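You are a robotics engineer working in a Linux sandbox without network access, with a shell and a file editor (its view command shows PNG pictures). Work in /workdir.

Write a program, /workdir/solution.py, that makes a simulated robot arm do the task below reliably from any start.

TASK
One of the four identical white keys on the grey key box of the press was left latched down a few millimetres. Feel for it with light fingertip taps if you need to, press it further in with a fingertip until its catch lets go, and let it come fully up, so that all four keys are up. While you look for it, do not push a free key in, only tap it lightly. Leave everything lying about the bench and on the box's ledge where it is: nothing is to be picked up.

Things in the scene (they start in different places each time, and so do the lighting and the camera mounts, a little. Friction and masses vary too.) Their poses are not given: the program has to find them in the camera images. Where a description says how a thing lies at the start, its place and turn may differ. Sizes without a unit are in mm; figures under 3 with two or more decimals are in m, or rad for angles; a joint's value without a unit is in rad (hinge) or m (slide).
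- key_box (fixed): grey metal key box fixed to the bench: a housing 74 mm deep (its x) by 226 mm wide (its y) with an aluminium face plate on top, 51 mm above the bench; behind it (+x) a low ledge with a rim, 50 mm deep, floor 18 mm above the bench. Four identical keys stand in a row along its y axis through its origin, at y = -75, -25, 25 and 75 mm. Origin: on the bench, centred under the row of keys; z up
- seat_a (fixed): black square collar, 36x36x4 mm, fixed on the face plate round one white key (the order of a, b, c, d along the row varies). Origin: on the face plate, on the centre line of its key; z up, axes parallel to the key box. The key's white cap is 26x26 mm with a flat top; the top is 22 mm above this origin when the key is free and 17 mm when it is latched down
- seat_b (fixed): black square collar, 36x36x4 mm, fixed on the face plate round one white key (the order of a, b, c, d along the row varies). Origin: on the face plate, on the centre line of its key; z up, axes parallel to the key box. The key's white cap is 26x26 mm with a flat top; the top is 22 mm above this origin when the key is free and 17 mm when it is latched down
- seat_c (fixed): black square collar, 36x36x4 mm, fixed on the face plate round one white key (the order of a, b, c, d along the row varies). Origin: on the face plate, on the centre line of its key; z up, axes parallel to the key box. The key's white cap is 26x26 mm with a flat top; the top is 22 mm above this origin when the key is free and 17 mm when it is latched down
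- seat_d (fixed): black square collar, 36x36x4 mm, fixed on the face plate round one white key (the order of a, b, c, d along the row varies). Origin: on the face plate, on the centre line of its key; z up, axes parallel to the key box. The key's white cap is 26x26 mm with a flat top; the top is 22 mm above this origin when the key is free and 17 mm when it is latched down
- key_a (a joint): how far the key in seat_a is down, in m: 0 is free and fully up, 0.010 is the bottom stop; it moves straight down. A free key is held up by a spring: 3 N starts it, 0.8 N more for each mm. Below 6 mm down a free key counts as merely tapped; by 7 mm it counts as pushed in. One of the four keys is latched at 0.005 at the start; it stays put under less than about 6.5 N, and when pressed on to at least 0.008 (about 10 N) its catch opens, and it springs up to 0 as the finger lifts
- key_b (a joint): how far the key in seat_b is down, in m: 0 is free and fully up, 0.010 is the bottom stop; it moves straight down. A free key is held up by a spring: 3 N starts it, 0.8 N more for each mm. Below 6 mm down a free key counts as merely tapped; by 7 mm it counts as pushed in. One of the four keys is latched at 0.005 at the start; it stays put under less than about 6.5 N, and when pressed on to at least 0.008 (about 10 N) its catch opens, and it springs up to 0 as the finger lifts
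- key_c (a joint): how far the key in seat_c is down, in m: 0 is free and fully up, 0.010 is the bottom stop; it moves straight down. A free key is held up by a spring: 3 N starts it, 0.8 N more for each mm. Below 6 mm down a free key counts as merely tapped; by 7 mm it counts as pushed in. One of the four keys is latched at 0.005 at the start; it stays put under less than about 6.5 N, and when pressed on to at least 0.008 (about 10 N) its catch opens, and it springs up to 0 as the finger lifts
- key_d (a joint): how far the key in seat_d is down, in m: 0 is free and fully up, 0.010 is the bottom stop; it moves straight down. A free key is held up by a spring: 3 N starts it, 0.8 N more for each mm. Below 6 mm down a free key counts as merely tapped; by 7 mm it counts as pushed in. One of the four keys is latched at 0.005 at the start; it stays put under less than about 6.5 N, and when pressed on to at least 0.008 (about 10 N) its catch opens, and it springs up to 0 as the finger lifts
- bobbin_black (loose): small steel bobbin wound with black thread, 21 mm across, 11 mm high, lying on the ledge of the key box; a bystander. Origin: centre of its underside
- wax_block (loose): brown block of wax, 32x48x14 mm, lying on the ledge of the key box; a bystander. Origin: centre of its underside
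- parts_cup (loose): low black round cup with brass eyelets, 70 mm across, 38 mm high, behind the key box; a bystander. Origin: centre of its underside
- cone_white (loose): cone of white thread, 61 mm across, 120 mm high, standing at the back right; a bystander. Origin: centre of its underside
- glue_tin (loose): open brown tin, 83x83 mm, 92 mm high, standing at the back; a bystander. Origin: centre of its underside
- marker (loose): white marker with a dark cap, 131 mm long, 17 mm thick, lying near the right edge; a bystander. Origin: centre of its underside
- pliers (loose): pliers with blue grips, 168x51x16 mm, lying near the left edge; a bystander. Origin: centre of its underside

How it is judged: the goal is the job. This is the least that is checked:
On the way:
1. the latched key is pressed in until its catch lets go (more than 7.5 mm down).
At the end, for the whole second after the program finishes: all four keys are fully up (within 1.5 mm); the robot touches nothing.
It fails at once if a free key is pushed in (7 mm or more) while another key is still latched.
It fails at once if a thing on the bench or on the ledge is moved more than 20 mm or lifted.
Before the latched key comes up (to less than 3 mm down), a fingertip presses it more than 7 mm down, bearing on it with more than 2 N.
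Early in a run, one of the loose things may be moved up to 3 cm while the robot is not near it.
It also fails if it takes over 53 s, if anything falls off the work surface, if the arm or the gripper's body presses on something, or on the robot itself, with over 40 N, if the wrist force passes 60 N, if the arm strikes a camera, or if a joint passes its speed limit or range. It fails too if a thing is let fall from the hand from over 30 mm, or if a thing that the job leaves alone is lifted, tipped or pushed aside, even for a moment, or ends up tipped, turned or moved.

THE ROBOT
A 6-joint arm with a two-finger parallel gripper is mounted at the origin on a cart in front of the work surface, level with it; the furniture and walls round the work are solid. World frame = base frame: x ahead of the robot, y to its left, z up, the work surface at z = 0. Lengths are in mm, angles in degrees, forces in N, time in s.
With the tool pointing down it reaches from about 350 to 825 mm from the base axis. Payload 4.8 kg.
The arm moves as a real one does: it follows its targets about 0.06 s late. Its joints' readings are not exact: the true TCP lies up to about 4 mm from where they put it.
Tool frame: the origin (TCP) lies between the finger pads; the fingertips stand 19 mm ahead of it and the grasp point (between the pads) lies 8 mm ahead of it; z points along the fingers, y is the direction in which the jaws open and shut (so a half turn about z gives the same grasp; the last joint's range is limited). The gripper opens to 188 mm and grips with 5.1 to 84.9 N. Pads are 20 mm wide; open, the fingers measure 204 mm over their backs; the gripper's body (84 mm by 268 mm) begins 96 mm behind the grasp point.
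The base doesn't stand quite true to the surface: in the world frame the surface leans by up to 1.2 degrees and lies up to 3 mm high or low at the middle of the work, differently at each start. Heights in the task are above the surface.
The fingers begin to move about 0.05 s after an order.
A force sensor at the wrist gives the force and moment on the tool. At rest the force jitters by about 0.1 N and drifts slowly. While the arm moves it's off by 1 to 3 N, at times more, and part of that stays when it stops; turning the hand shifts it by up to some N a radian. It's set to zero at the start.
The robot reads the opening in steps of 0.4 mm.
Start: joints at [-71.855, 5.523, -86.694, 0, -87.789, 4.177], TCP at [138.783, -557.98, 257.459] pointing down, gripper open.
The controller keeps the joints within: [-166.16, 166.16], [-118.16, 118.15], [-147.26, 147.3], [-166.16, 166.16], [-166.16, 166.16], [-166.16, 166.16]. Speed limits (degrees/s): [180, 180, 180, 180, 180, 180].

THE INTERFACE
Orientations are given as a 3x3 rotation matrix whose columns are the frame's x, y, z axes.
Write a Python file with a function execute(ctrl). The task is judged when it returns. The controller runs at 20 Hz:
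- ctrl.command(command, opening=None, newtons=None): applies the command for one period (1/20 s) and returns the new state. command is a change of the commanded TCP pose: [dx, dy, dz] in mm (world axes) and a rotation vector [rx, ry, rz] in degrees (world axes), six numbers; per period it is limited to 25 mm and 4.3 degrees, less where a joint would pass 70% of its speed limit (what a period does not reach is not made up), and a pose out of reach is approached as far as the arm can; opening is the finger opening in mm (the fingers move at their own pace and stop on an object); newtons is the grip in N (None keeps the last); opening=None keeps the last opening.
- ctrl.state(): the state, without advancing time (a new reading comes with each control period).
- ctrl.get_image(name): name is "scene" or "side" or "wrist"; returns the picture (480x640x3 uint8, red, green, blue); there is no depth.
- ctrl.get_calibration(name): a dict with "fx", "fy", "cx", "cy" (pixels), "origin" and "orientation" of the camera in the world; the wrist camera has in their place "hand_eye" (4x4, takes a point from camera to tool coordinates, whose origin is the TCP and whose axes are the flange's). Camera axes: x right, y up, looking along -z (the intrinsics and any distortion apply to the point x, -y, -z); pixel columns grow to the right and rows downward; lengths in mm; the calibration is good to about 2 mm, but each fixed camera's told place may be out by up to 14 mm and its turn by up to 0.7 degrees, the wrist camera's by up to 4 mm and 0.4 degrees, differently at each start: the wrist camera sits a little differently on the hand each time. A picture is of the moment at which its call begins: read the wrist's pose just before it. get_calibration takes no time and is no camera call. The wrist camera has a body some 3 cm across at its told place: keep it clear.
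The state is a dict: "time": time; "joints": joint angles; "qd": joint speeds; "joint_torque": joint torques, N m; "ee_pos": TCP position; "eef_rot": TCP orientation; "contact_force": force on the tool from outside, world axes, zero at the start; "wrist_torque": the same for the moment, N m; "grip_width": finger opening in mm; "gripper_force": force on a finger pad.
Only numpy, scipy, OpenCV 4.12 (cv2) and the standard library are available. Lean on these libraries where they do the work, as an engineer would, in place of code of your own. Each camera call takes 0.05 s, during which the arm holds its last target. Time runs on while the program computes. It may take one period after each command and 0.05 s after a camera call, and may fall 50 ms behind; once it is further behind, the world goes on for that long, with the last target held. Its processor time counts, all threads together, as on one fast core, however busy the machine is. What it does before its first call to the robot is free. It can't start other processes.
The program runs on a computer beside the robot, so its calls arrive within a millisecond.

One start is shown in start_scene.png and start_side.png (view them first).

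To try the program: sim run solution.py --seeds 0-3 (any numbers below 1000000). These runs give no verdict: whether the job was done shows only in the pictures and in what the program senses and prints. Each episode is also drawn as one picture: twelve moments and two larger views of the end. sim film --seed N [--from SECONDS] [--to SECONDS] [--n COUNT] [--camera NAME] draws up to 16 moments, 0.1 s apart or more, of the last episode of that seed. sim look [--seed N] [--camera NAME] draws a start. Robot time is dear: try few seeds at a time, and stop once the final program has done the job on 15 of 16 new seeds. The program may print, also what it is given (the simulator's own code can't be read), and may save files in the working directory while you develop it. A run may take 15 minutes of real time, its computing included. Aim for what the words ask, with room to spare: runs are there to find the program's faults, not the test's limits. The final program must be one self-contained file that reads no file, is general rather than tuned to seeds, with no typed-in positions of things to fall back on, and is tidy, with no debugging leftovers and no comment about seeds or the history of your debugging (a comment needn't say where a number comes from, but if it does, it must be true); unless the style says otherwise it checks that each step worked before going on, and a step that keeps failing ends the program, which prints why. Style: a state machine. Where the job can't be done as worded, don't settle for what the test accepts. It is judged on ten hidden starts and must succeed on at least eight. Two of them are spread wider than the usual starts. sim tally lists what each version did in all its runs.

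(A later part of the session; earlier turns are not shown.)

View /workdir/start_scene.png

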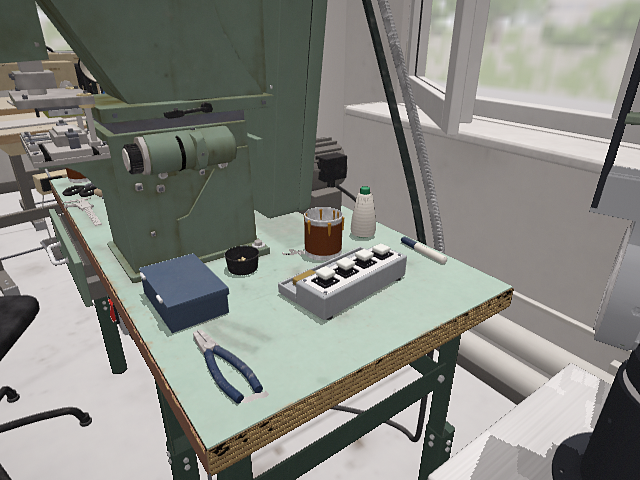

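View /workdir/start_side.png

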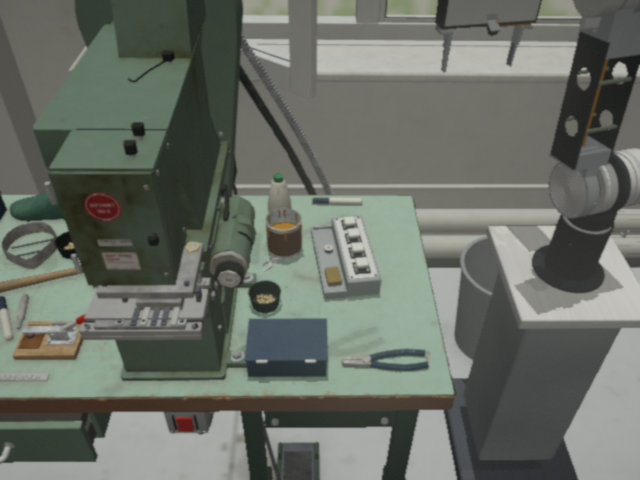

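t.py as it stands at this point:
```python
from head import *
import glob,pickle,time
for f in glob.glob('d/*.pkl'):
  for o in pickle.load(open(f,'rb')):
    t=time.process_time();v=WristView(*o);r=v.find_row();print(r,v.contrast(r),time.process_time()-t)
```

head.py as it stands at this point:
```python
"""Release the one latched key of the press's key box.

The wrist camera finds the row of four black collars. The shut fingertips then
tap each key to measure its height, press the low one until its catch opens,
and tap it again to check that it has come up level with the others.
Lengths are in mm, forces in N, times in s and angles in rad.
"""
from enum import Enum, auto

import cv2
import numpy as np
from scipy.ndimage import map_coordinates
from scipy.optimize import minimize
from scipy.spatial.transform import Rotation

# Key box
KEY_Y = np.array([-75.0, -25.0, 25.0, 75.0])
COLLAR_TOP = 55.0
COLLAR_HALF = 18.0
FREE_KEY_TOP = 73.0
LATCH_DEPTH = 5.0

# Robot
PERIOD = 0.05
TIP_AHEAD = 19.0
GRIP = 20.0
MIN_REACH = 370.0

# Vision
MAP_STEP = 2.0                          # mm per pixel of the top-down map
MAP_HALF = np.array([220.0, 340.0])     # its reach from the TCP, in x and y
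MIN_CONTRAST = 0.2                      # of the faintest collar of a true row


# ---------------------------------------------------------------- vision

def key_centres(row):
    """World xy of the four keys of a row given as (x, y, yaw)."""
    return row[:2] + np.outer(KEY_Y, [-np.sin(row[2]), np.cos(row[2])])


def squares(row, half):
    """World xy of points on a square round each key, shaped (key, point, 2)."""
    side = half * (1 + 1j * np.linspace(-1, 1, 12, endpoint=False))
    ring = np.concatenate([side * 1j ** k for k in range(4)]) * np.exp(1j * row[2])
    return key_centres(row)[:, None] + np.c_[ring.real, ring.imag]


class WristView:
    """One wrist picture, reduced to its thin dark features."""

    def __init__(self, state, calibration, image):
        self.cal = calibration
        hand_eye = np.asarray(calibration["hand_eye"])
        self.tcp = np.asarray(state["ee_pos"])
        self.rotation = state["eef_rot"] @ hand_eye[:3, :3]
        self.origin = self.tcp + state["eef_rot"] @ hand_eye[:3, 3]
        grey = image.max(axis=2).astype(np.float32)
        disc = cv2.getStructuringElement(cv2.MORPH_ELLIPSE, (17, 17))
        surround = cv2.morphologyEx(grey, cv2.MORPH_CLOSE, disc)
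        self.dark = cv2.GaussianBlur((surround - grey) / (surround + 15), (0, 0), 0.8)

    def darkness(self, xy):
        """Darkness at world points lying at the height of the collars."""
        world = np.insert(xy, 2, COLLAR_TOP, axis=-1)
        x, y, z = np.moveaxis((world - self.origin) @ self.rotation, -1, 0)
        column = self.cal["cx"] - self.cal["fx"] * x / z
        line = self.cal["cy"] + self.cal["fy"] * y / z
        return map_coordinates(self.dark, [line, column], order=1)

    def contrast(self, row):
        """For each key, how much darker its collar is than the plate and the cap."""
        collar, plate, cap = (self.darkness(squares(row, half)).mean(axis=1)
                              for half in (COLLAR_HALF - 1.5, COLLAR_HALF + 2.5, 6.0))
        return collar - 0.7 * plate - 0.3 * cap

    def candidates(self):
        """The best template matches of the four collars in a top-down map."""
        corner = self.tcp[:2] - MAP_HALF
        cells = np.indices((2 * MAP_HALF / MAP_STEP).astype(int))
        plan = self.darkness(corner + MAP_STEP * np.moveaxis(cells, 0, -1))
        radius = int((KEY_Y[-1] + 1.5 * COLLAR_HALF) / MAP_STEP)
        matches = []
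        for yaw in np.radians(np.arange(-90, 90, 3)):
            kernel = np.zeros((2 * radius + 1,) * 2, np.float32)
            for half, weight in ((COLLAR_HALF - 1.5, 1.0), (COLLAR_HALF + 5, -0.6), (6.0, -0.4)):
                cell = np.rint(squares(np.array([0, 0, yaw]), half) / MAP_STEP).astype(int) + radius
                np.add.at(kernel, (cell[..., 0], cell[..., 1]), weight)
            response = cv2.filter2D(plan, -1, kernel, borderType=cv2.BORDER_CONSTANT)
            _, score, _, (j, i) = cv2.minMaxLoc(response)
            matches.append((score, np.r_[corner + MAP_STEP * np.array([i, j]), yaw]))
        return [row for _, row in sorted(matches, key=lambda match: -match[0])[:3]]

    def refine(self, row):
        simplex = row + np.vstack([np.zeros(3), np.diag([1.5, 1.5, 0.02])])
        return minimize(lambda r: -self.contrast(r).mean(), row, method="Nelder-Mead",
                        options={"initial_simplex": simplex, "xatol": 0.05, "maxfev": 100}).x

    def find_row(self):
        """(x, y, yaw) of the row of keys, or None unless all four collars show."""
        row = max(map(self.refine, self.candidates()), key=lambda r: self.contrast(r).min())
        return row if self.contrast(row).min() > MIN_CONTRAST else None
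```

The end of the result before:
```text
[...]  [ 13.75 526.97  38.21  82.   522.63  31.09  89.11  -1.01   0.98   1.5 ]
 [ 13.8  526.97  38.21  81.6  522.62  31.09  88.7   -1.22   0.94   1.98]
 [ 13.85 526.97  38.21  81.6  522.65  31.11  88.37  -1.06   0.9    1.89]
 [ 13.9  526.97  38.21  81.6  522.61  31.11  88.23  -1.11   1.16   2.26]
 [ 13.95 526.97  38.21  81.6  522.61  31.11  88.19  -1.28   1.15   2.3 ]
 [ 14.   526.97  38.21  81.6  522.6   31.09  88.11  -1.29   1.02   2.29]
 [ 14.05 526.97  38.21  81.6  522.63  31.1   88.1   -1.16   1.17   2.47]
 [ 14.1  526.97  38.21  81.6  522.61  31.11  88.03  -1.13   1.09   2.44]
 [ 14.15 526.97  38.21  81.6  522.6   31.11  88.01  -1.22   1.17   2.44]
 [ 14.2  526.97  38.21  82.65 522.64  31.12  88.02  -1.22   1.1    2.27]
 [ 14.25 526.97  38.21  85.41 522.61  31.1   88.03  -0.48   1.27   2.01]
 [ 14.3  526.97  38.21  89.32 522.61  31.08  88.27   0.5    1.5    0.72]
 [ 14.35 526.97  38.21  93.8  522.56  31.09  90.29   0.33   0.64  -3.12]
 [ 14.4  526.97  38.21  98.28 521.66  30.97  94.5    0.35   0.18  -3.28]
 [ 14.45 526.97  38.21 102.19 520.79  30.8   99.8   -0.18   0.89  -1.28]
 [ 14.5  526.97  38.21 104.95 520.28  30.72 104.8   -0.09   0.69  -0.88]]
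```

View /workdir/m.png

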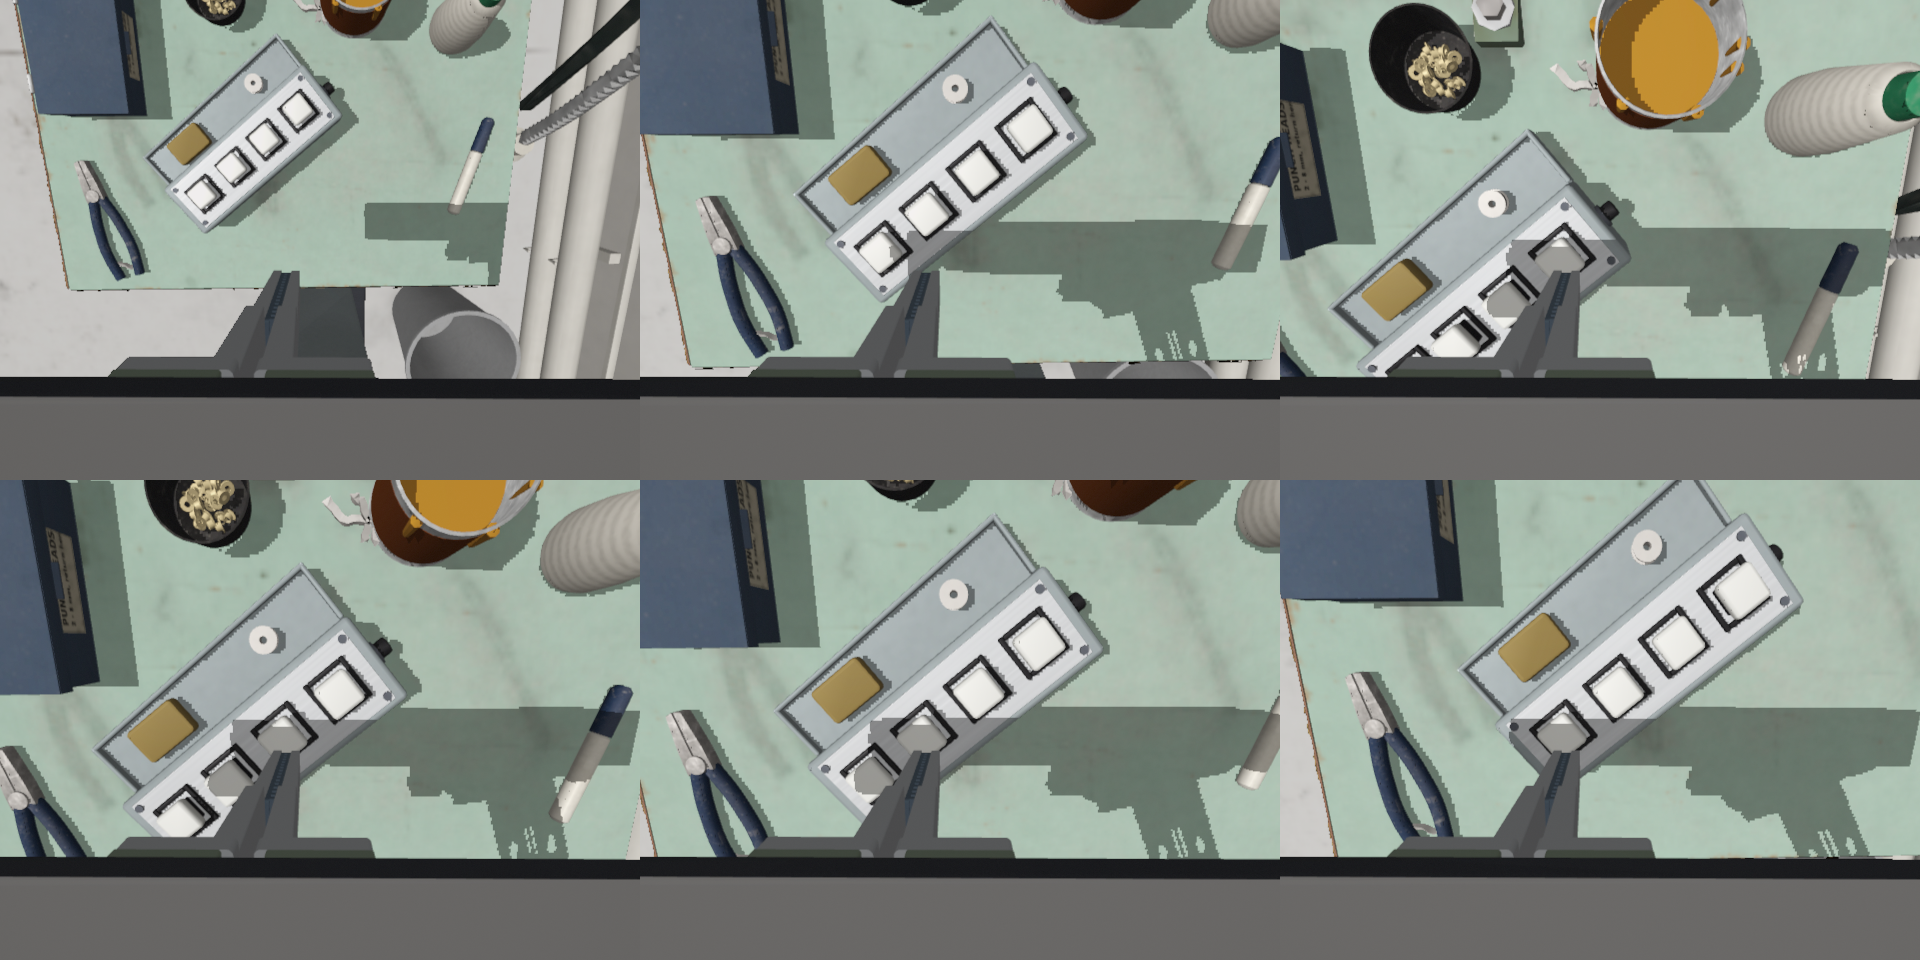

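```bash
cd /workdir; python3 -c "
import numpy as np,pickle,cv2
from scipy.ndimage import binary_dilation as d
np.set_printoptions(precision=2,suppress=True,linewidth=150,threshold=1e6)
L=np.load('log.npy');print(np.c_[L[:90:2,0],L[:90:2,4:7]-L[:90:2,1:4],L[:90:2,7:]]);L=L[270:];print(L[d(L[:,9]>0.3,iterations=3)])"
```

```text
[[  0.45  -1.33  -0.73  -0.65   1.07  -0.06  -1.75]
 [  0.55 -11.16  -6.64   1.41  -3.58  -0.86  -0.69]
 [  0.65 -14.59  -8.74   2.84  -3.9    0.41  -0.94]
 [  0.75 -17.03 -11.81   3.2   -0.09  -1.13  -2.13]
 [  0.85 -18.56 -14.9    3.16  -0.28  -0.85  -1.43]
 [  0.95 -19.48 -17.53   3.08  -0.53  -0.81  -1.46]
 [  1.05 -19.36 -20.34   3.11   0.01  -1.29  -1.16]
 [  1.15 -17.99 -23.32   3.1    0.19  -1.59   0.74]
 [  1.25 -16.48 -25.35   3.17   0.33  -1.17  -2.81]
 [  1.35 -14.32 -27.06   3.18  -1.28  -0.64  -4.03]
 [  1.45 -11.24 -27.31   3.15   1.29   0.96  -4.27]
 [  1.55  -9.06 -27.7    3.3    1.18   1.11  -3.17]
 [  1.65  -6.65 -26.73   3.44   0.24   0.88  -1.93]
 [  1.75  -4.51 -25.22   3.64   0.64   0.05  -2.02]
 [  1.85  -2.82 -23.17   3.84   1.17   1.82  -2.42]
 [  1.95  -1.65 -20.65   4.02  -1.82   1.92  -1.47]
 [  2.05  -1.01 -17.77   4.27   0.68   1.21  -1.29]
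 [  2.15  -0.86 -14.62   4.53  -0.21   1.93  -2.09]
 [  2.25  -1.43 -11.19   4.77  -0.88   1.56  -1.32]
 [  2.35  -3.15  -7.71   5.07  -0.03   3.02  -1.5 ]
 [  2.45  -5.87  -5.37   5.56  -2.31   1.42  -1.4 ]
 [  2.55  -5.81  -5.41   5.6   -0.15   1.31  -1.76]
 [  2.65  -5.78  -5.47   5.61   0.07   0.99  -1.84]
 [  2.75  -5.61  -5.47   5.6    0.06   0.91  -1.87]
 [  3.11  -4.68  -8.02   8.69   0.26   1.07  -0.59]
 [  3.21  -5.15 -11.41  11.94  -0.29  -0.03  -1.09]
 [  3.31  -5.51 -14.28  14.34   0.4   -0.59  -0.51]
 [  3.41  -5.74 -14.22  14.8   -0.5    1.1   -0.51]
 [  3.51  -5.93 -13.63  15.05   0.75   1.5   -0.36]
 [  3.61  -6.02 -13.38  15.24  -0.45   0.53  -1.22]
 [  3.71  -5.98 -13.09  15.07  -0.02   0.27  -1.29]
 [  3.81  -5.93 -12.63  14.39  -0.5    2.36  -0.98]
 [  3.91  -5.8  -11.68  13.25  -0.09   2.21  -0.68]
 [  4.01  -5.63 -10.    11.6    1.09   2.29  -2.78]
 [  4.11  -5.47  -7.26   9.45  -0.16   0.92  -2.22]
 [  4.21  -4.75  -6.09   6.96   0.17   1.02  -2.18]
 [  4.31  -4.44  -5.82   6.3    0.23   0.68  -1.34]
 [  4.41  -4.52  -5.79   6.28  -0.1    0.8   -1.4 ]
 [  4.51  -4.55  -5.77   6.25  -0.06   1.    -1.45]
 [  4.85  -8.91  -3.76   6.58  -1.37   2.92  -1.03]
 [  4.95 -13.31  -1.33   6.7   -1.36   1.81  -1.97]
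 [  5.05 -14.85   0.11   7.69  -1.68   1.65  -2.09]
 [  5.15 -15.34   0.22   7.69  -1.    -0.07  -2.3 ]
 [  5.25 -14.34  -1.08   6.97   1.26   1.3   -1.49]
 [  5.35  -9.82  -4.43   5.56   0.59   1.11  -3.05]]
[[ 18.3  495.21  76.83  84.4  490.87  69.69  91.02   0.05   1.15  -1.22]
 [ 18.35 495.21  76.83  84.   490.86  69.74  90.61   0.29   0.89  -1.44]
 [ 18.4  495.21  76.83  83.6  490.85  69.71  90.19   0.05   1.    -1.53]
 [ 18.45 495.21  76.83  83.2  490.89  69.72  90.11  -0.7    1.1    0.84]
 [ 18.5  495.21  76.83  82.8  490.88  69.73  89.87  -0.97   1.42   1.46]
 [ 18.55 495.21  76.83  82.4  490.89  69.73  89.5   -1.19   1.33   1.46]
 [ 18.6  495.21  76.83  82.   490.91  69.72  89.12  -1.28   1.07   1.88]
 [ 18.65 495.21  76.83  81.6  490.87  69.73  88.65  -1.36   1.15   2.49]
 [ 18.7  495.21  76.83  81.6  490.88  69.73  88.3   -1.24   0.86   2.68]
 [ 18.75 495.21  76.83  81.6  490.86  69.73  88.18  -1.41   1.01   2.74]
 [ 18.8  495.21  76.83  81.6  490.87  69.73  88.15  -1.38   1.12   2.87]
 [ 18.85 495.21  76.83  81.6  490.88  69.73  88.12  -1.37   1.12   2.79]
 [ 18.9  495.21  76.83  81.6  490.9   69.75  88.07  -1.45   1.14   2.81]
 [ 18.95 495.21  76.83  81.6  490.9   69.75  88.03  -1.43   1.28   2.84]
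 [ 19.   495.21  76.83  81.6  490.89  69.75  88.01  -1.5    1.15   2.77]
 [ 19.05 495.21  76.83  82.65 490.88  69.75  87.98  -1.49   1.16   2.73]
 [ 19.1  495.21  76.83  85.41 490.85  69.72  87.98  -0.62   1.19   2.47]
 [ 19.15 495.21  76.83  89.32 490.86  69.74  88.27   0.24   1.25   1.15]
 [ 19.2  495.21  76.83  93.8  490.84  69.71  90.57  -0.23   0.46  -2.36]
 [ 19.25 495.21  76.83  98.28 490.08  69.51  94.78  -0.31   0.23  -2.06]
 [ 19.3  495.21  76.83 102.19 489.39  69.33 100.     0.06   0.54  -1.43]
 [ 23.7  463.45 115.45  80.   459.09 108.27  86.58   0.09   0.96  -1.26]
 [ 23.75 463.45 115.45  79.6  459.11 108.28  86.21   0.29   1.15  -1.26]
 [ 23.8  463.45 115.45  79.2  459.09 108.31  85.79   0.07   0.84  -1.01]
 [ 23.85 463.45 115.45  78.8  459.13 108.28  85.67  -0.79   0.69   1.07]
 [ 23.9  463.45 115.45  78.4  459.13 108.28  85.55  -1.65   0.78   3.41]
 [ 23.95 463.45 115.45  78.4  459.14 108.25  85.49  -2.2    0.54   4.74]
 [ 24.   463.45 115.45  78.4  459.16 108.28  85.48  -2.33   0.45   4.84]
 [ 24.05 463.45 115.45  78.4  459.18 108.29  85.48  -2.46   0.54   5.47]
 [ 24.1  463.45 115.45  78.4  459.17 108.28  85.44  -2.36   0.65   5.56]
 [ 24.15 463.45 115.45  78.4  459.14 108.28  85.4   -2.41   0.73   5.65]
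 [ 24.2  463.45 115.45  78.4  459.16 108.28  85.41  -2.49   0.68   5.79]
 [ 24.25 463.45 115.45  78.4  459.18 108.28  85.44  -2.38   0.71   5.66]
 [ 24.3  463.45 115.45  79.59 459.17 108.28  85.43  -2.44   0.79   5.73]
 [ 24.35 463.45 115.45  82.71 459.16 108.28  85.44  -1.64   0.84   5.14]
 [ 24.4  463.45 115.45  87.13 459.16 108.31  85.75   0.01   0.99  -0.77]
 [ 24.45 463.45 115.45  92.2  458.78 108.21  87.86   0.64   1.09  -4.16]
 [ 24.5  463.45 115.45  97.27 457.48 107.71  93.13  -0.17  -0.05  -1.37]]
```

```bash
cd /workdir; python3 - <<'E'
h=open('head.py').read()
a=h.index('# Robot\n');b=h.index('# Vision\n')
h=h[:a]+'''# Robot
PERIOD = 0.05
TIP_AHEAD = 19.0
GRIP = 20.0
MIN_REACH = 370.0
TOOL_DOWN = np.diag([1.0, -1.0, -1.0])  # the gripper's narrow side faces along x
TRAVEL_SPEED = 230.0                    # mean speed of a free move
TURN_SPEED = 0.6
BUMP_FORCE = 20.0                       # ends a free move
LAST_STEP_TIME = 45.0                   # no step but the withdrawal begins later
MAX_TRIES = 3

# TCP places from which the wrist camera covers the bench within reach
SURVEY_POSES = np.array([[440.0, 0.0, 290.0], [400.0, -110.0, 310.0], [460.0, 110.0, 310.0]])
CLOSE_OFFSET = np.array([-55.0, 20.0])  # puts the camera nearly over the row
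CLOSE_Z = 155.0

# Touch; the heights are those of the TCP
HOVER_Z = FREE_KEY_TOP + TIP_AHEAD + 16.0
FLOOR_Z = FREE_KEY_TOP + TIP_AHEAD - LATCH_DEPTH - 12.0
TAP_SPEED = 9.0
PRESS_SPEED = 4.0
TOUCH_FORCE = 1.8
HEIGHT_TOLERANCE = 1.0
PROOF_TRAVEL = 1.5                      # this far in, only a latched key
PROOF_FORCE = 5.8                       # pushes back with more than this
RELEASE_TRAVEL = 3.0                    # opens the catch
PRESS_TRAVEL = 4.4                      # well past the catch, short of the stop
PRESS_FORCE_LIMIT = 20.0

'''+h[b:]
h=h.replace('from enum import Enum, auto','from collections import Counter, deque\nfrom enum import Enum, auto')
h=h.replace("of a true row\n","of a true row\nVIEW_AGREEMENT = 15.0                   # between the survey and the close look\n")
h=h.replace("the gripper's narrow side faces along x","the gripper's long side lies along y")
h+='''

# ---------------------------------------------------------------- motion

class StepFailed(Exception):
    """A step did not work, and the job goes back to the state `retry`."""

    def __init__(self, reason, retry):
        super().__init__(reason)
        self.retry = retry


class Abort(Exception):
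    """The job cannot go on."""


class Arm:
    """Smooth moves and guarded descents, with the fingers shut and pointing down."""

    def __init__(self, ctrl):
        self.ctrl = ctrl
        self.state = ctrl.state()
        self.free_forces = deque([0.0], maxlen=12)
        self.sync()

    @property
    def position(self):
        return np.array(self.state["ee_pos"])

    @property
    def load(self):
        """Upward force on the fingertips, less the sensor's latest offset."""
        return self.state["contact_force"][2] - np.median(self.free_forces)

    def sync(self):
        """Take the pose at rest as the commanded one, which cannot be read."""
        self.target = self.position
        self.target_rotation = np.array(self.state["eef_rot"])

    def step(self, shift=(0, 0, 0), turn=(0, 0, 0)):
        self.state = self.ctrl.command(np.r_[shift, np.degrees(turn)], opening=0.0, newtons=GRIP)
        self.target = self.target + shift
        self.target_rotation = Rotation.from_rotvec(turn).as_matrix() @ self.target_rotation

    def hold(self, seconds):
        for _ in range(round(seconds / PERIOD)):
            self.step()

    def move(self, goal, guarded=True):
        """Minimum-jerk move along a straight line."""
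        shift = goal - self.target
        turn = Rotation.from_matrix(TOOL_DOWN @ self.target_rotation.T).as_rotvec()
        seconds = 0.45 + max(np.linalg.norm(shift) / TRAVEL_SPEED, np.linalg.norm(turn) / TURN_SPEED)
        t = np.linspace(0, 1, round(seconds / PERIOD) + 1)
        for share in np.diff(10 * t ** 3 - 15 * t ** 4 + 6 * t ** 5):
            self.step(share * shift, share * turn)
            if guarded and np.linalg.norm(self.state["contact_force"]) > BUMP_FORCE:
                raise Abort("the hand bumped into something")

    def rise(self, z):
        self.move(np.r_[self.target[:2], max(z, self.target[2])], guarded=False)

    def look_from(self, goal):
        self.move(goal)
        self.hold(0.4)
        self.sync()
        return WristView(self.ctrl.state(), self.ctrl.get_calibration("wrist"),
                         self.ctrl.get_image("wrist"))

    def tare(self):
        self.hold(0.15)
        self.free_forces.clear()
        for _ in range(5):
            self.step()
            self.free_forces.append(self.state["contact_force"][2])

    def touch(self, xy):
        """Creep down at xy and stop on contact. Returns its height, or None."""
        self.move(np.r_[xy, HOVER_Z])
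        self.tare()
        while self.target[2] > FLOOR_Z:
            self.step((0, 0, -TAP_SPEED * PERIOD))
            if self.load < TOUCH_FORCE:
                self.free_forces.append(self.state["contact_force"][2])
                continue
            height = self.position[2]
            self.hold(0.1)
            if self.load > TOUCH_FORCE:
                return height
        return None

    def push_to(self, z):
        """Press down to height z, unless the force limit comes first."""
        lowest_target = z - 4.0
        while (self.position[2] > z and self.target[2] > lowest_target
               and self.load < PRESS_FORCE_LIMIT):
            self.step((0, 0, -PRESS_SPEED * PERIOD))


# ---------------------------------------------------------------- the job

def misfit(heights, low_key=None):
    """How far the key tops are from a leaning line, with `low_key` taken as latched."""
    tops = heights + LATCH_DEPTH * (np.arange(len(KEY_Y)) == low_key)
    return np.linalg.norm(tops - np.polyval(np.polyfit(KEY_Y, tops, 1), KEY_Y))


def depth_below_others(heights, key):
    line = np.polyfit(np.delete(KEY_Y, key), np.delete(heights, key), 1)
    return np.polyval(line, KEY_Y[key]) - heights[key]


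class State(Enum):
    SURVEY = auto()
    LOCATE = auto()
    TAP = auto()
    CHOOSE = auto()
    PRESS = auto()
    VERIFY = auto()
    WITHDRAW = auto()
    END = auto()


class Job:
    """The state machine: each handler checks its step and returns the next state."""

    def __init__(self, ctrl):
        self.arm = Arm(ctrl)
        self.failures = Counter()
        self.row = None         # x, y and yaw of the row of keys
        self.heights = None     # TCP height on touching each key, NaN until tapped
        self.latched = None     # index of the latched key

    def run(self):
        handlers = {State.SURVEY: self.survey, State.LOCATE: self.locate, State.TAP: self.tap,
                    State.CHOOSE: self.choose, State.PRESS: self.press,
                    State.VERIFY: self.verify, State.WITHDRAW: self.withdraw}
        state = State.SURVEY
        while state is not State.END:
            try:
                if state is not State.WITHDRAW and self.arm.state["time"] > LAST_STEP_TIME:
                    raise Abort("out of time")
                state = handlers[state]()
            except StepFailed as failure:
                self.failures[state] += 1
                again = self.failures[state] < MAX_TRIES
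                print(f"{state.name} failed: {failure}; {'trying again' if again else 'giving up'}")
                state = failure.retry if again else State.WITHDRAW
            except Abort as reason:
                print(f"{state.name} stopped: {reason}; giving up")
                state = State.WITHDRAW

    def touch_key(self, key):
        height = self.arm.touch(key_centres(self.row)[key])
        if height is None:
            self.arm.rise(HOVER_Z)
            raise StepFailed(f"felt nothing where key {key} should be", State.LOCATE)
        return height

    def tap_key(self, key):
        self.heights[key] = self.touch_key(key)
        self.arm.rise(HOVER_Z)

    def survey(self):
        """Find the row of keys from high over the bench."""
        attempt = self.failures[State.SURVEY] + self.failures[State.LOCATE]
        self.row = self.arm.look_from(SURVEY_POSES[attempt % len(SURVEY_POSES)]).find_row()
        if self.row is None:
            raise StepFailed("no row of four keys in view", State.SURVEY)
        if self.arm.state["grip_width"] > 3.0:
            raise StepFailed("the fingers have not shut", State.SURVEY)
        return State.LOCATE

    def locate(self):
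        """Measure the row from close above it; each retry looks from higher up."""
        xy = self.row[:2] + CLOSE_OFFSET
        xy *= max(1.0, MIN_REACH / np.linalg.norm(xy))
        row = self.arm.look_from(np.r_[xy, CLOSE_Z + 50 * self.failures[State.LOCATE]]).find_row()
        if row is None or np.linalg.norm(row[:2] - self.row[:2]) > VIEW_AGREEMENT:
            raise StepFailed("the close look does not confirm the survey", State.SURVEY)
        self.row = row
        self.heights = np.full(len(KEY_Y), np.nan)
        print(f"Key row at x {row[0]:.0f}, y {row[1]:.0f} mm, turned {np.degrees(row[2]):.0f} deg")
        return State.TAP

    def tap(self):
        """Measure the height of the next key."""
        untapped = np.flatnonzero(np.isnan(self.heights))
        self.tap_key(untapped[0])
        return State.TAP if len(untapped) > 1 else State.CHOOSE

    def choose(self):
        """Pick the one key whose being latched explains the heights."""
        errors = [misfit(self.heights, key) for key in range(len(KEY_Y))]
        if min(errors) > HEIGHT_TOLERANCE:
            raise StepFailed(f"heights {self.heights.round(1)} show no one latched key", State.LOCATE)
        self.latched = int(np.argmin(errors))
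        depth = depth_below_others(self.heights, self.latched)
        print(f"Tap heights {self.heights.round(1)}: key {self.latched} is {depth:.1f} mm down")
        return State.PRESS

    def press(self):
        """Press the key past its catch, once it has proved stiffer than a free key."""
        top = self.touch_key(self.latched)
        self.arm.push_to(top - PROOF_TRAVEL)
        resistance = self.arm.load
        if resistance < PROOF_FORCE:
            self.arm.rise(HOVER_Z)
            raise StepFailed(f"the key gave way at {resistance:.1f} N like a free one", State.LOCATE)
        self.arm.push_to(top - PRESS_TRAVEL)
        self.arm.hold(0.25)
        travel, force = top - self.arm.position[2], self.arm.load
        self.arm.rise(top + LATCH_DEPTH)
        self.arm.rise(HOVER_Z)
        if travel < RELEASE_TRAVEL:
            raise StepFailed(f"the key went in only {travel:.1f} mm under {force:.1f} N", State.LOCATE)
        print(f"It resisted with {resistance:.1f} N and went {travel:.1f} mm in under {force:.1f} N")
        return State.VERIFY

    def verify(self):
        """Tap the pressed key to check that it is level with the other three."""
        self.tap_key(self.latched)
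        depth = depth_below_others(self.heights, self.latched)
        if abs(depth) > HEIGHT_TOLERANCE:
            retry = State.PRESS if depth > LATCH_DEPTH / 2 else State.VERIFY
            raise StepFailed(f"the key is {depth:.1f} mm below the others", retry)
        print(f"All four keys are up: key {self.latched} is within {abs(depth):.1f} mm of the others")
        return State.WITHDRAW

    def withdraw(self):
        self.arm.rise(CLOSE_Z)
        self.arm.hold(0.3)
        if self.arm.position[2] < HOVER_Z:
            raise StepFailed("the hand has not come clear of the keys", State.WITHDRAW)
        return State.END


def execute(ctrl):
    Job(ctrl).run()
'''
h=h.replace('''            raise StepFailed("the hand has not come clear of the keys", State.WITHDRAW)''','''            print("WITHDRAW failed: the hand has not come clear of the keys")''')
open('solution.py','w').write(h)
E
cat > tail.py <<'E'

import pickle
def execute(ctrl):
    log=[];views=[]
    class C:
        def __getattr__(s,n): return getattr(ctrl,n)
        def command(s,*a,**k):
            t=ctrl.command(*a,**k);log.append(np.r_[t['time'],t['ee_pos'],t['contact_force']]);return t
        def get_image(s,n):
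            views.append((ctrl.state(),ctrl.get_calibration(n),ctrl.get_image(n)));return views[-1][2]
    j=Job(C());j.run()
    n='%d'%int(views[0][2].sum())
    pickle.dump(views,open(f'd/{n}.pkl','wb'));np.savez(f'd/{n}',log=log,row=j.row);print(n)
E
cat solution.py tail.py > dev.py; sim run dev.py --seeds 0-3
```

```text
seed 0: ran (32.86 s, 0.41 s of it while the program computed)
  peaks (forces smoothed over 0.04 s; joint_speed as a share of its limit): {'wrist_N': 9.19, 'joint_speed': 0.3}
  printed:
    Key row at x 525, y -95 mm, turned 7 deg
    Tap heights [90.4 91.1 86.8 92.2]: key 2 is 4.9 mm down
    It resisted with 8.0 N and went 4.6 mm in under 10.3 N
    All four keys are up: key 2 is within 0.2 mm of the others
    122191986
seed 1: ran (32.16 s, 0.41 s of it while the program computed)
  peaks (forces smoothed over 0.04 s; joint_speed as a share of its limit): {'wrist_N': 9.54, 'joint_speed': 0.3}
  printed:
    Key row at x 432, y -90 mm, turned -13 deg
    Tap heights [92.6 87.5 92.2 91.9]: key 1 is 4.9 mm down
    It resisted with 8.1 N and went 4.6 mm in under 10.3 N
    All four keys are up: key 1 is within 0.0 mm of the others
    135607268
seed 2: ran (33.7 s, 0.4 s of it while the program computed)
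  peaks (forces smoothed over 0.04 s; joint_speed as a share of its limit): {'wrist_N': 8.72, 'joint_speed': 0.3}
  printed:
    Key row at x 511, y 58 mm, turned 39 deg
    Tap heights [89.  89.6 90.1 85.7]: key 3 is 4.9 mm down
    It resisted with 8.3 N and went 4.6 mm in under 10.2 N
    All four keys are up: key 3 is within 0.0 mm of the others
    126763495
seed 3: ran (37.57 s, 0.42 s of it while the program computed)
  peaks (forces smoothed over 0.04 s; joint_speed as a share of its limit): {'wrist_N': 8.83, 'joint_speed': 0.3}
  printed:
    Key row at x 434, y -38 mm, turned -4 deg
    Tap heights [79.7 85.  85.3 85.7]: key 0 is 4.9 mm down
    It resisted with 8.2 N and went 4.6 mm in under 10.5 N
    All four keys are up: key 0 is within 0.0 mm of the others
    134203616
seed 0 drawn, picture: /workdir/pics/film_8_0.png
seed 1 drawn, picture: /workdir/pics/film_8_1.png
seed 2 drawn, picture: /workdir/pics/film_8_2.png
seed 3 drawn, picture: /workdir/pics/film_8_3.png
4 run
```

View /workdir/pics/film_8_2.png

```bash
cd /workdir; python3 -c "
import numpy as np
np.set_printoptions(precision=2,suppress=True,linewidth=150,threshold=1e6)
L=np.load('d/134203616.npz')['log'];i=L[:,6].argmax();print(L[i-32:i+22])"; python3 t.py; sim film --seed 3 --from 27 --to 36 --n 12 --camera wrist
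```

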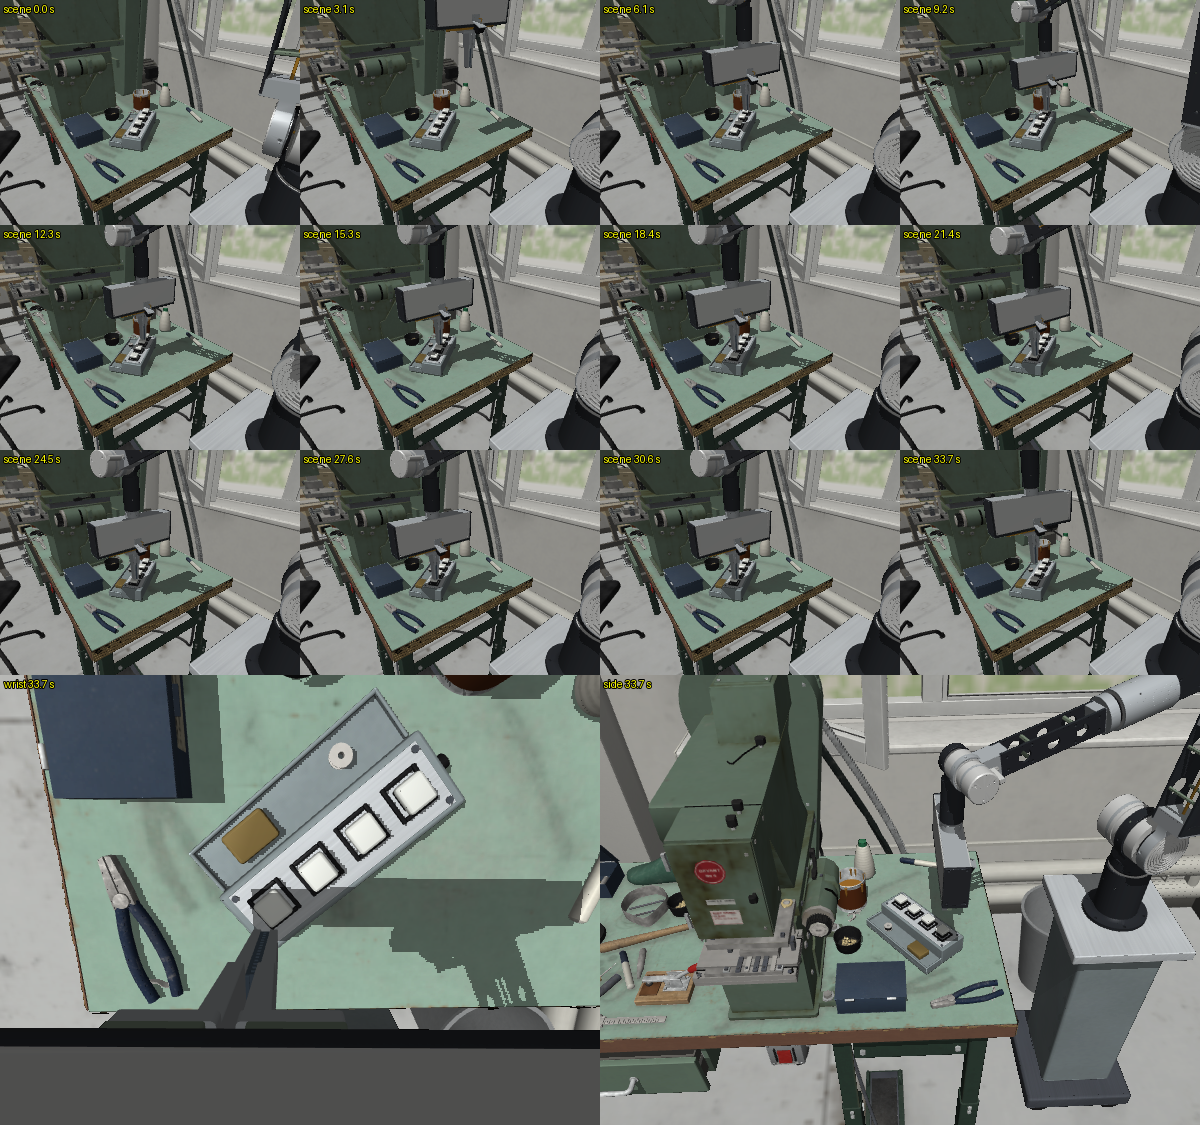

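```text
[[  28.37  429.09 -112.71   79.72   -1.04    0.61    0.83]
 [  28.42  429.09 -112.71   79.69   -0.86    0.79    2.34]
 [  28.47  429.09 -112.72   79.69   -0.98    0.76    2.25]
 [  28.52  429.1  -112.73   79.68   -0.96    0.78    2.36]
 [  28.57  429.07 -112.72   79.62   -0.95    0.87    3.05]
 [  28.62  429.08 -112.72   79.62   -1.1     0.87    4.53]
 [  28.67  429.08 -112.7    79.45   -1.1     0.62    5.57]
 [  28.72  429.08 -112.73   79.16   -1.09    0.91    5.57]
 [  28.77  429.11 -112.71   78.98   -1.02    0.78    6.13]
 [  28.82  429.08 -112.71   78.79   -1.17    0.96    6.04]
 [  28.87  429.11 -112.7    78.63   -1.16    1.04    6.16]
 [  28.92  429.09 -112.69   78.46   -1.22    0.86    6.12]
 [  28.97  429.09 -112.69   78.28   -1.03    0.79    6.28]
 [  29.02  429.1  -112.71   78.11   -0.92    0.87    6.59]
 [  29.07  429.11 -112.71   77.94   -1.04    0.73    6.79]
 [  29.12  429.11 -112.7    77.8    -1.      0.74    6.88]
 [  29.17  429.11 -112.69   77.61   -1.06    0.9     7.02]
 [  29.22  429.09 -112.7    77.43   -1.11    0.84    7.12]
 [  29.27  429.11 -112.7    77.27   -1.12    0.86    7.45]
 [  29.32  429.13 -112.7    77.11   -0.95    0.84    6.93]
 [  29.37  429.1  -112.72   76.89   -1.22    0.8     7.5 ]
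 [  29.42  429.11 -112.69   76.75   -1.04    0.83    7.76]
 [  29.47  429.16 -112.7    76.58   -1.21    0.92    7.62]
 [  29.52  429.1  -112.69   76.38   -1.18    0.76    7.72]
 [  29.57  429.15 -112.68   76.26   -1.03    1.06    7.98]
 [  29.62  429.14 -112.67   76.08   -1.14    1.03    7.97]
 [  29.67  429.14 -112.68   75.91   -0.99    0.91    8.08]
 [  29.72  429.15 -112.67   75.74   -1.07    0.95    8.41]
 [  29.77  429.13 -112.7    75.57   -0.98    0.94    8.28]
 [  29.82  429.17 -112.68   75.43   -1.01    1.05    8.56]
 [  29.87  429.18 -112.68   75.26   -1.01    0.9     8.84]
 [  29.92  429.16 -112.68   75.1    -0.83    0.83    8.91]
 [  29.97  429.12 -112.69   75.07   -1.06    0.84    8.97]
 [  30.02  429.16 -112.68   75.08   -1.11    0.83    8.88]
 [  30.07  429.16 -112.68   75.07   -1.18    0.82    8.89]
 [  30.12  429.17 -112.67   75.08   -1.01    0.91    8.89]
 [  30.17  429.16 -112.7    75.09   -1.06    0.93    8.83]
 [  30.22  429.15 -112.68   75.06   -1.15    0.9     8.84]
 [  30.27  429.18 -112.67   75.1    -1.07    0.86    8.79]
 [  30.32  429.19 -112.67   75.11   -0.9     0.68    8.81]
 [  30.37  429.13 -112.69   75.09   -0.82    0.79    8.55]
 [  30.42  429.09 -112.66   75.68    0.64   -0.4     6.78]
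 [  30.47  429.06 -112.68   77.35    0.37   -0.4     6.69]
 [  30.52  429.05 -112.69   78.74    0.5     0.09    5.33]
 [  30.57  429.04 -112.7    79.7     0.85   -0.26    5.12]
 [  30.62  429.05 -112.71   80.13    0.78   -0.35    4.8 ]
 [  30.67  429.   -112.7    80.16    1.34   -0.26    4.37]
 [  30.72  429.01 -112.66   80.67    2.12   -0.35    3.94]
 [  30.77  428.9  -112.64   82.11    2.39   -0.97    2.74]
 [  30.82  428.56 -112.55   84.46    2.1    -0.13    1.35]
 [  30.87  426.33 -112.1    86.89   -0.61    1.02   -2.42]
 [  30.92  424.84 -111.87   90.58   -0.87   -0.21   -2.12]
 [  30.97  424.95 -111.89   95.34   -1.68    0.5    -1.01]
 [  31.02  426.33 -112.13   99.85   -0.74    1.34   -0.68]]
[ 4.32648863e+02 -9.08268134e+01 -2.25466793e-01] [0.32268226 0.39808282 0.41404733 0.45716557] 0.264882155
[ 4.32448245e+02 -8.99926714e+01 -2.26370302e-01] [0.39515382 0.4946515  0.5078195  0.4458986 ] 0.19989337099999993
[ 4.34319896e+02 -3.80594039e+01 -6.51056659e-02] [0.41049448 0.4184702  0.44122863 0.417776  ] 0.1986614590000002
[ 4.34465924e+02 -3.81461673e+01 -6.80419157e-02] [0.45908287 0.52964187 0.5322484  0.43693638] 0.2050528869999999
[ 5.25818588e+02 -9.36066372e+01  1.24385125e-01] [0.48191357 0.52421606 0.6005857  0.6056621 ] 0.204308755
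[ 5.25392483e+02 -9.50378987e+01  1.26114760e-01] [0.5643588  0.6826502  0.65845275 0.5590873 ] 0.200899481
[509.88671047  57.4192124    0.68870385] [0.5695667  0.55349773 0.48002386 0.49195135] 0.19941472999999998
[510.19324242  57.2069502    0.68740559] [0.5526581 0.4509921 0.4221234 0.4401314] 0.19897087999999963
[509.87212349  57.39765854   0.68778875] [0.56881243 0.5556207  0.4798936  0.4929991 ] 0.19958369099999995
[511.0605676   57.55363294   0.68807273] [0.6142597  0.67707694 0.6195188  0.5489898 ] 0.2048303360000001
picture: /workdir/pics/part_0_3.png
```

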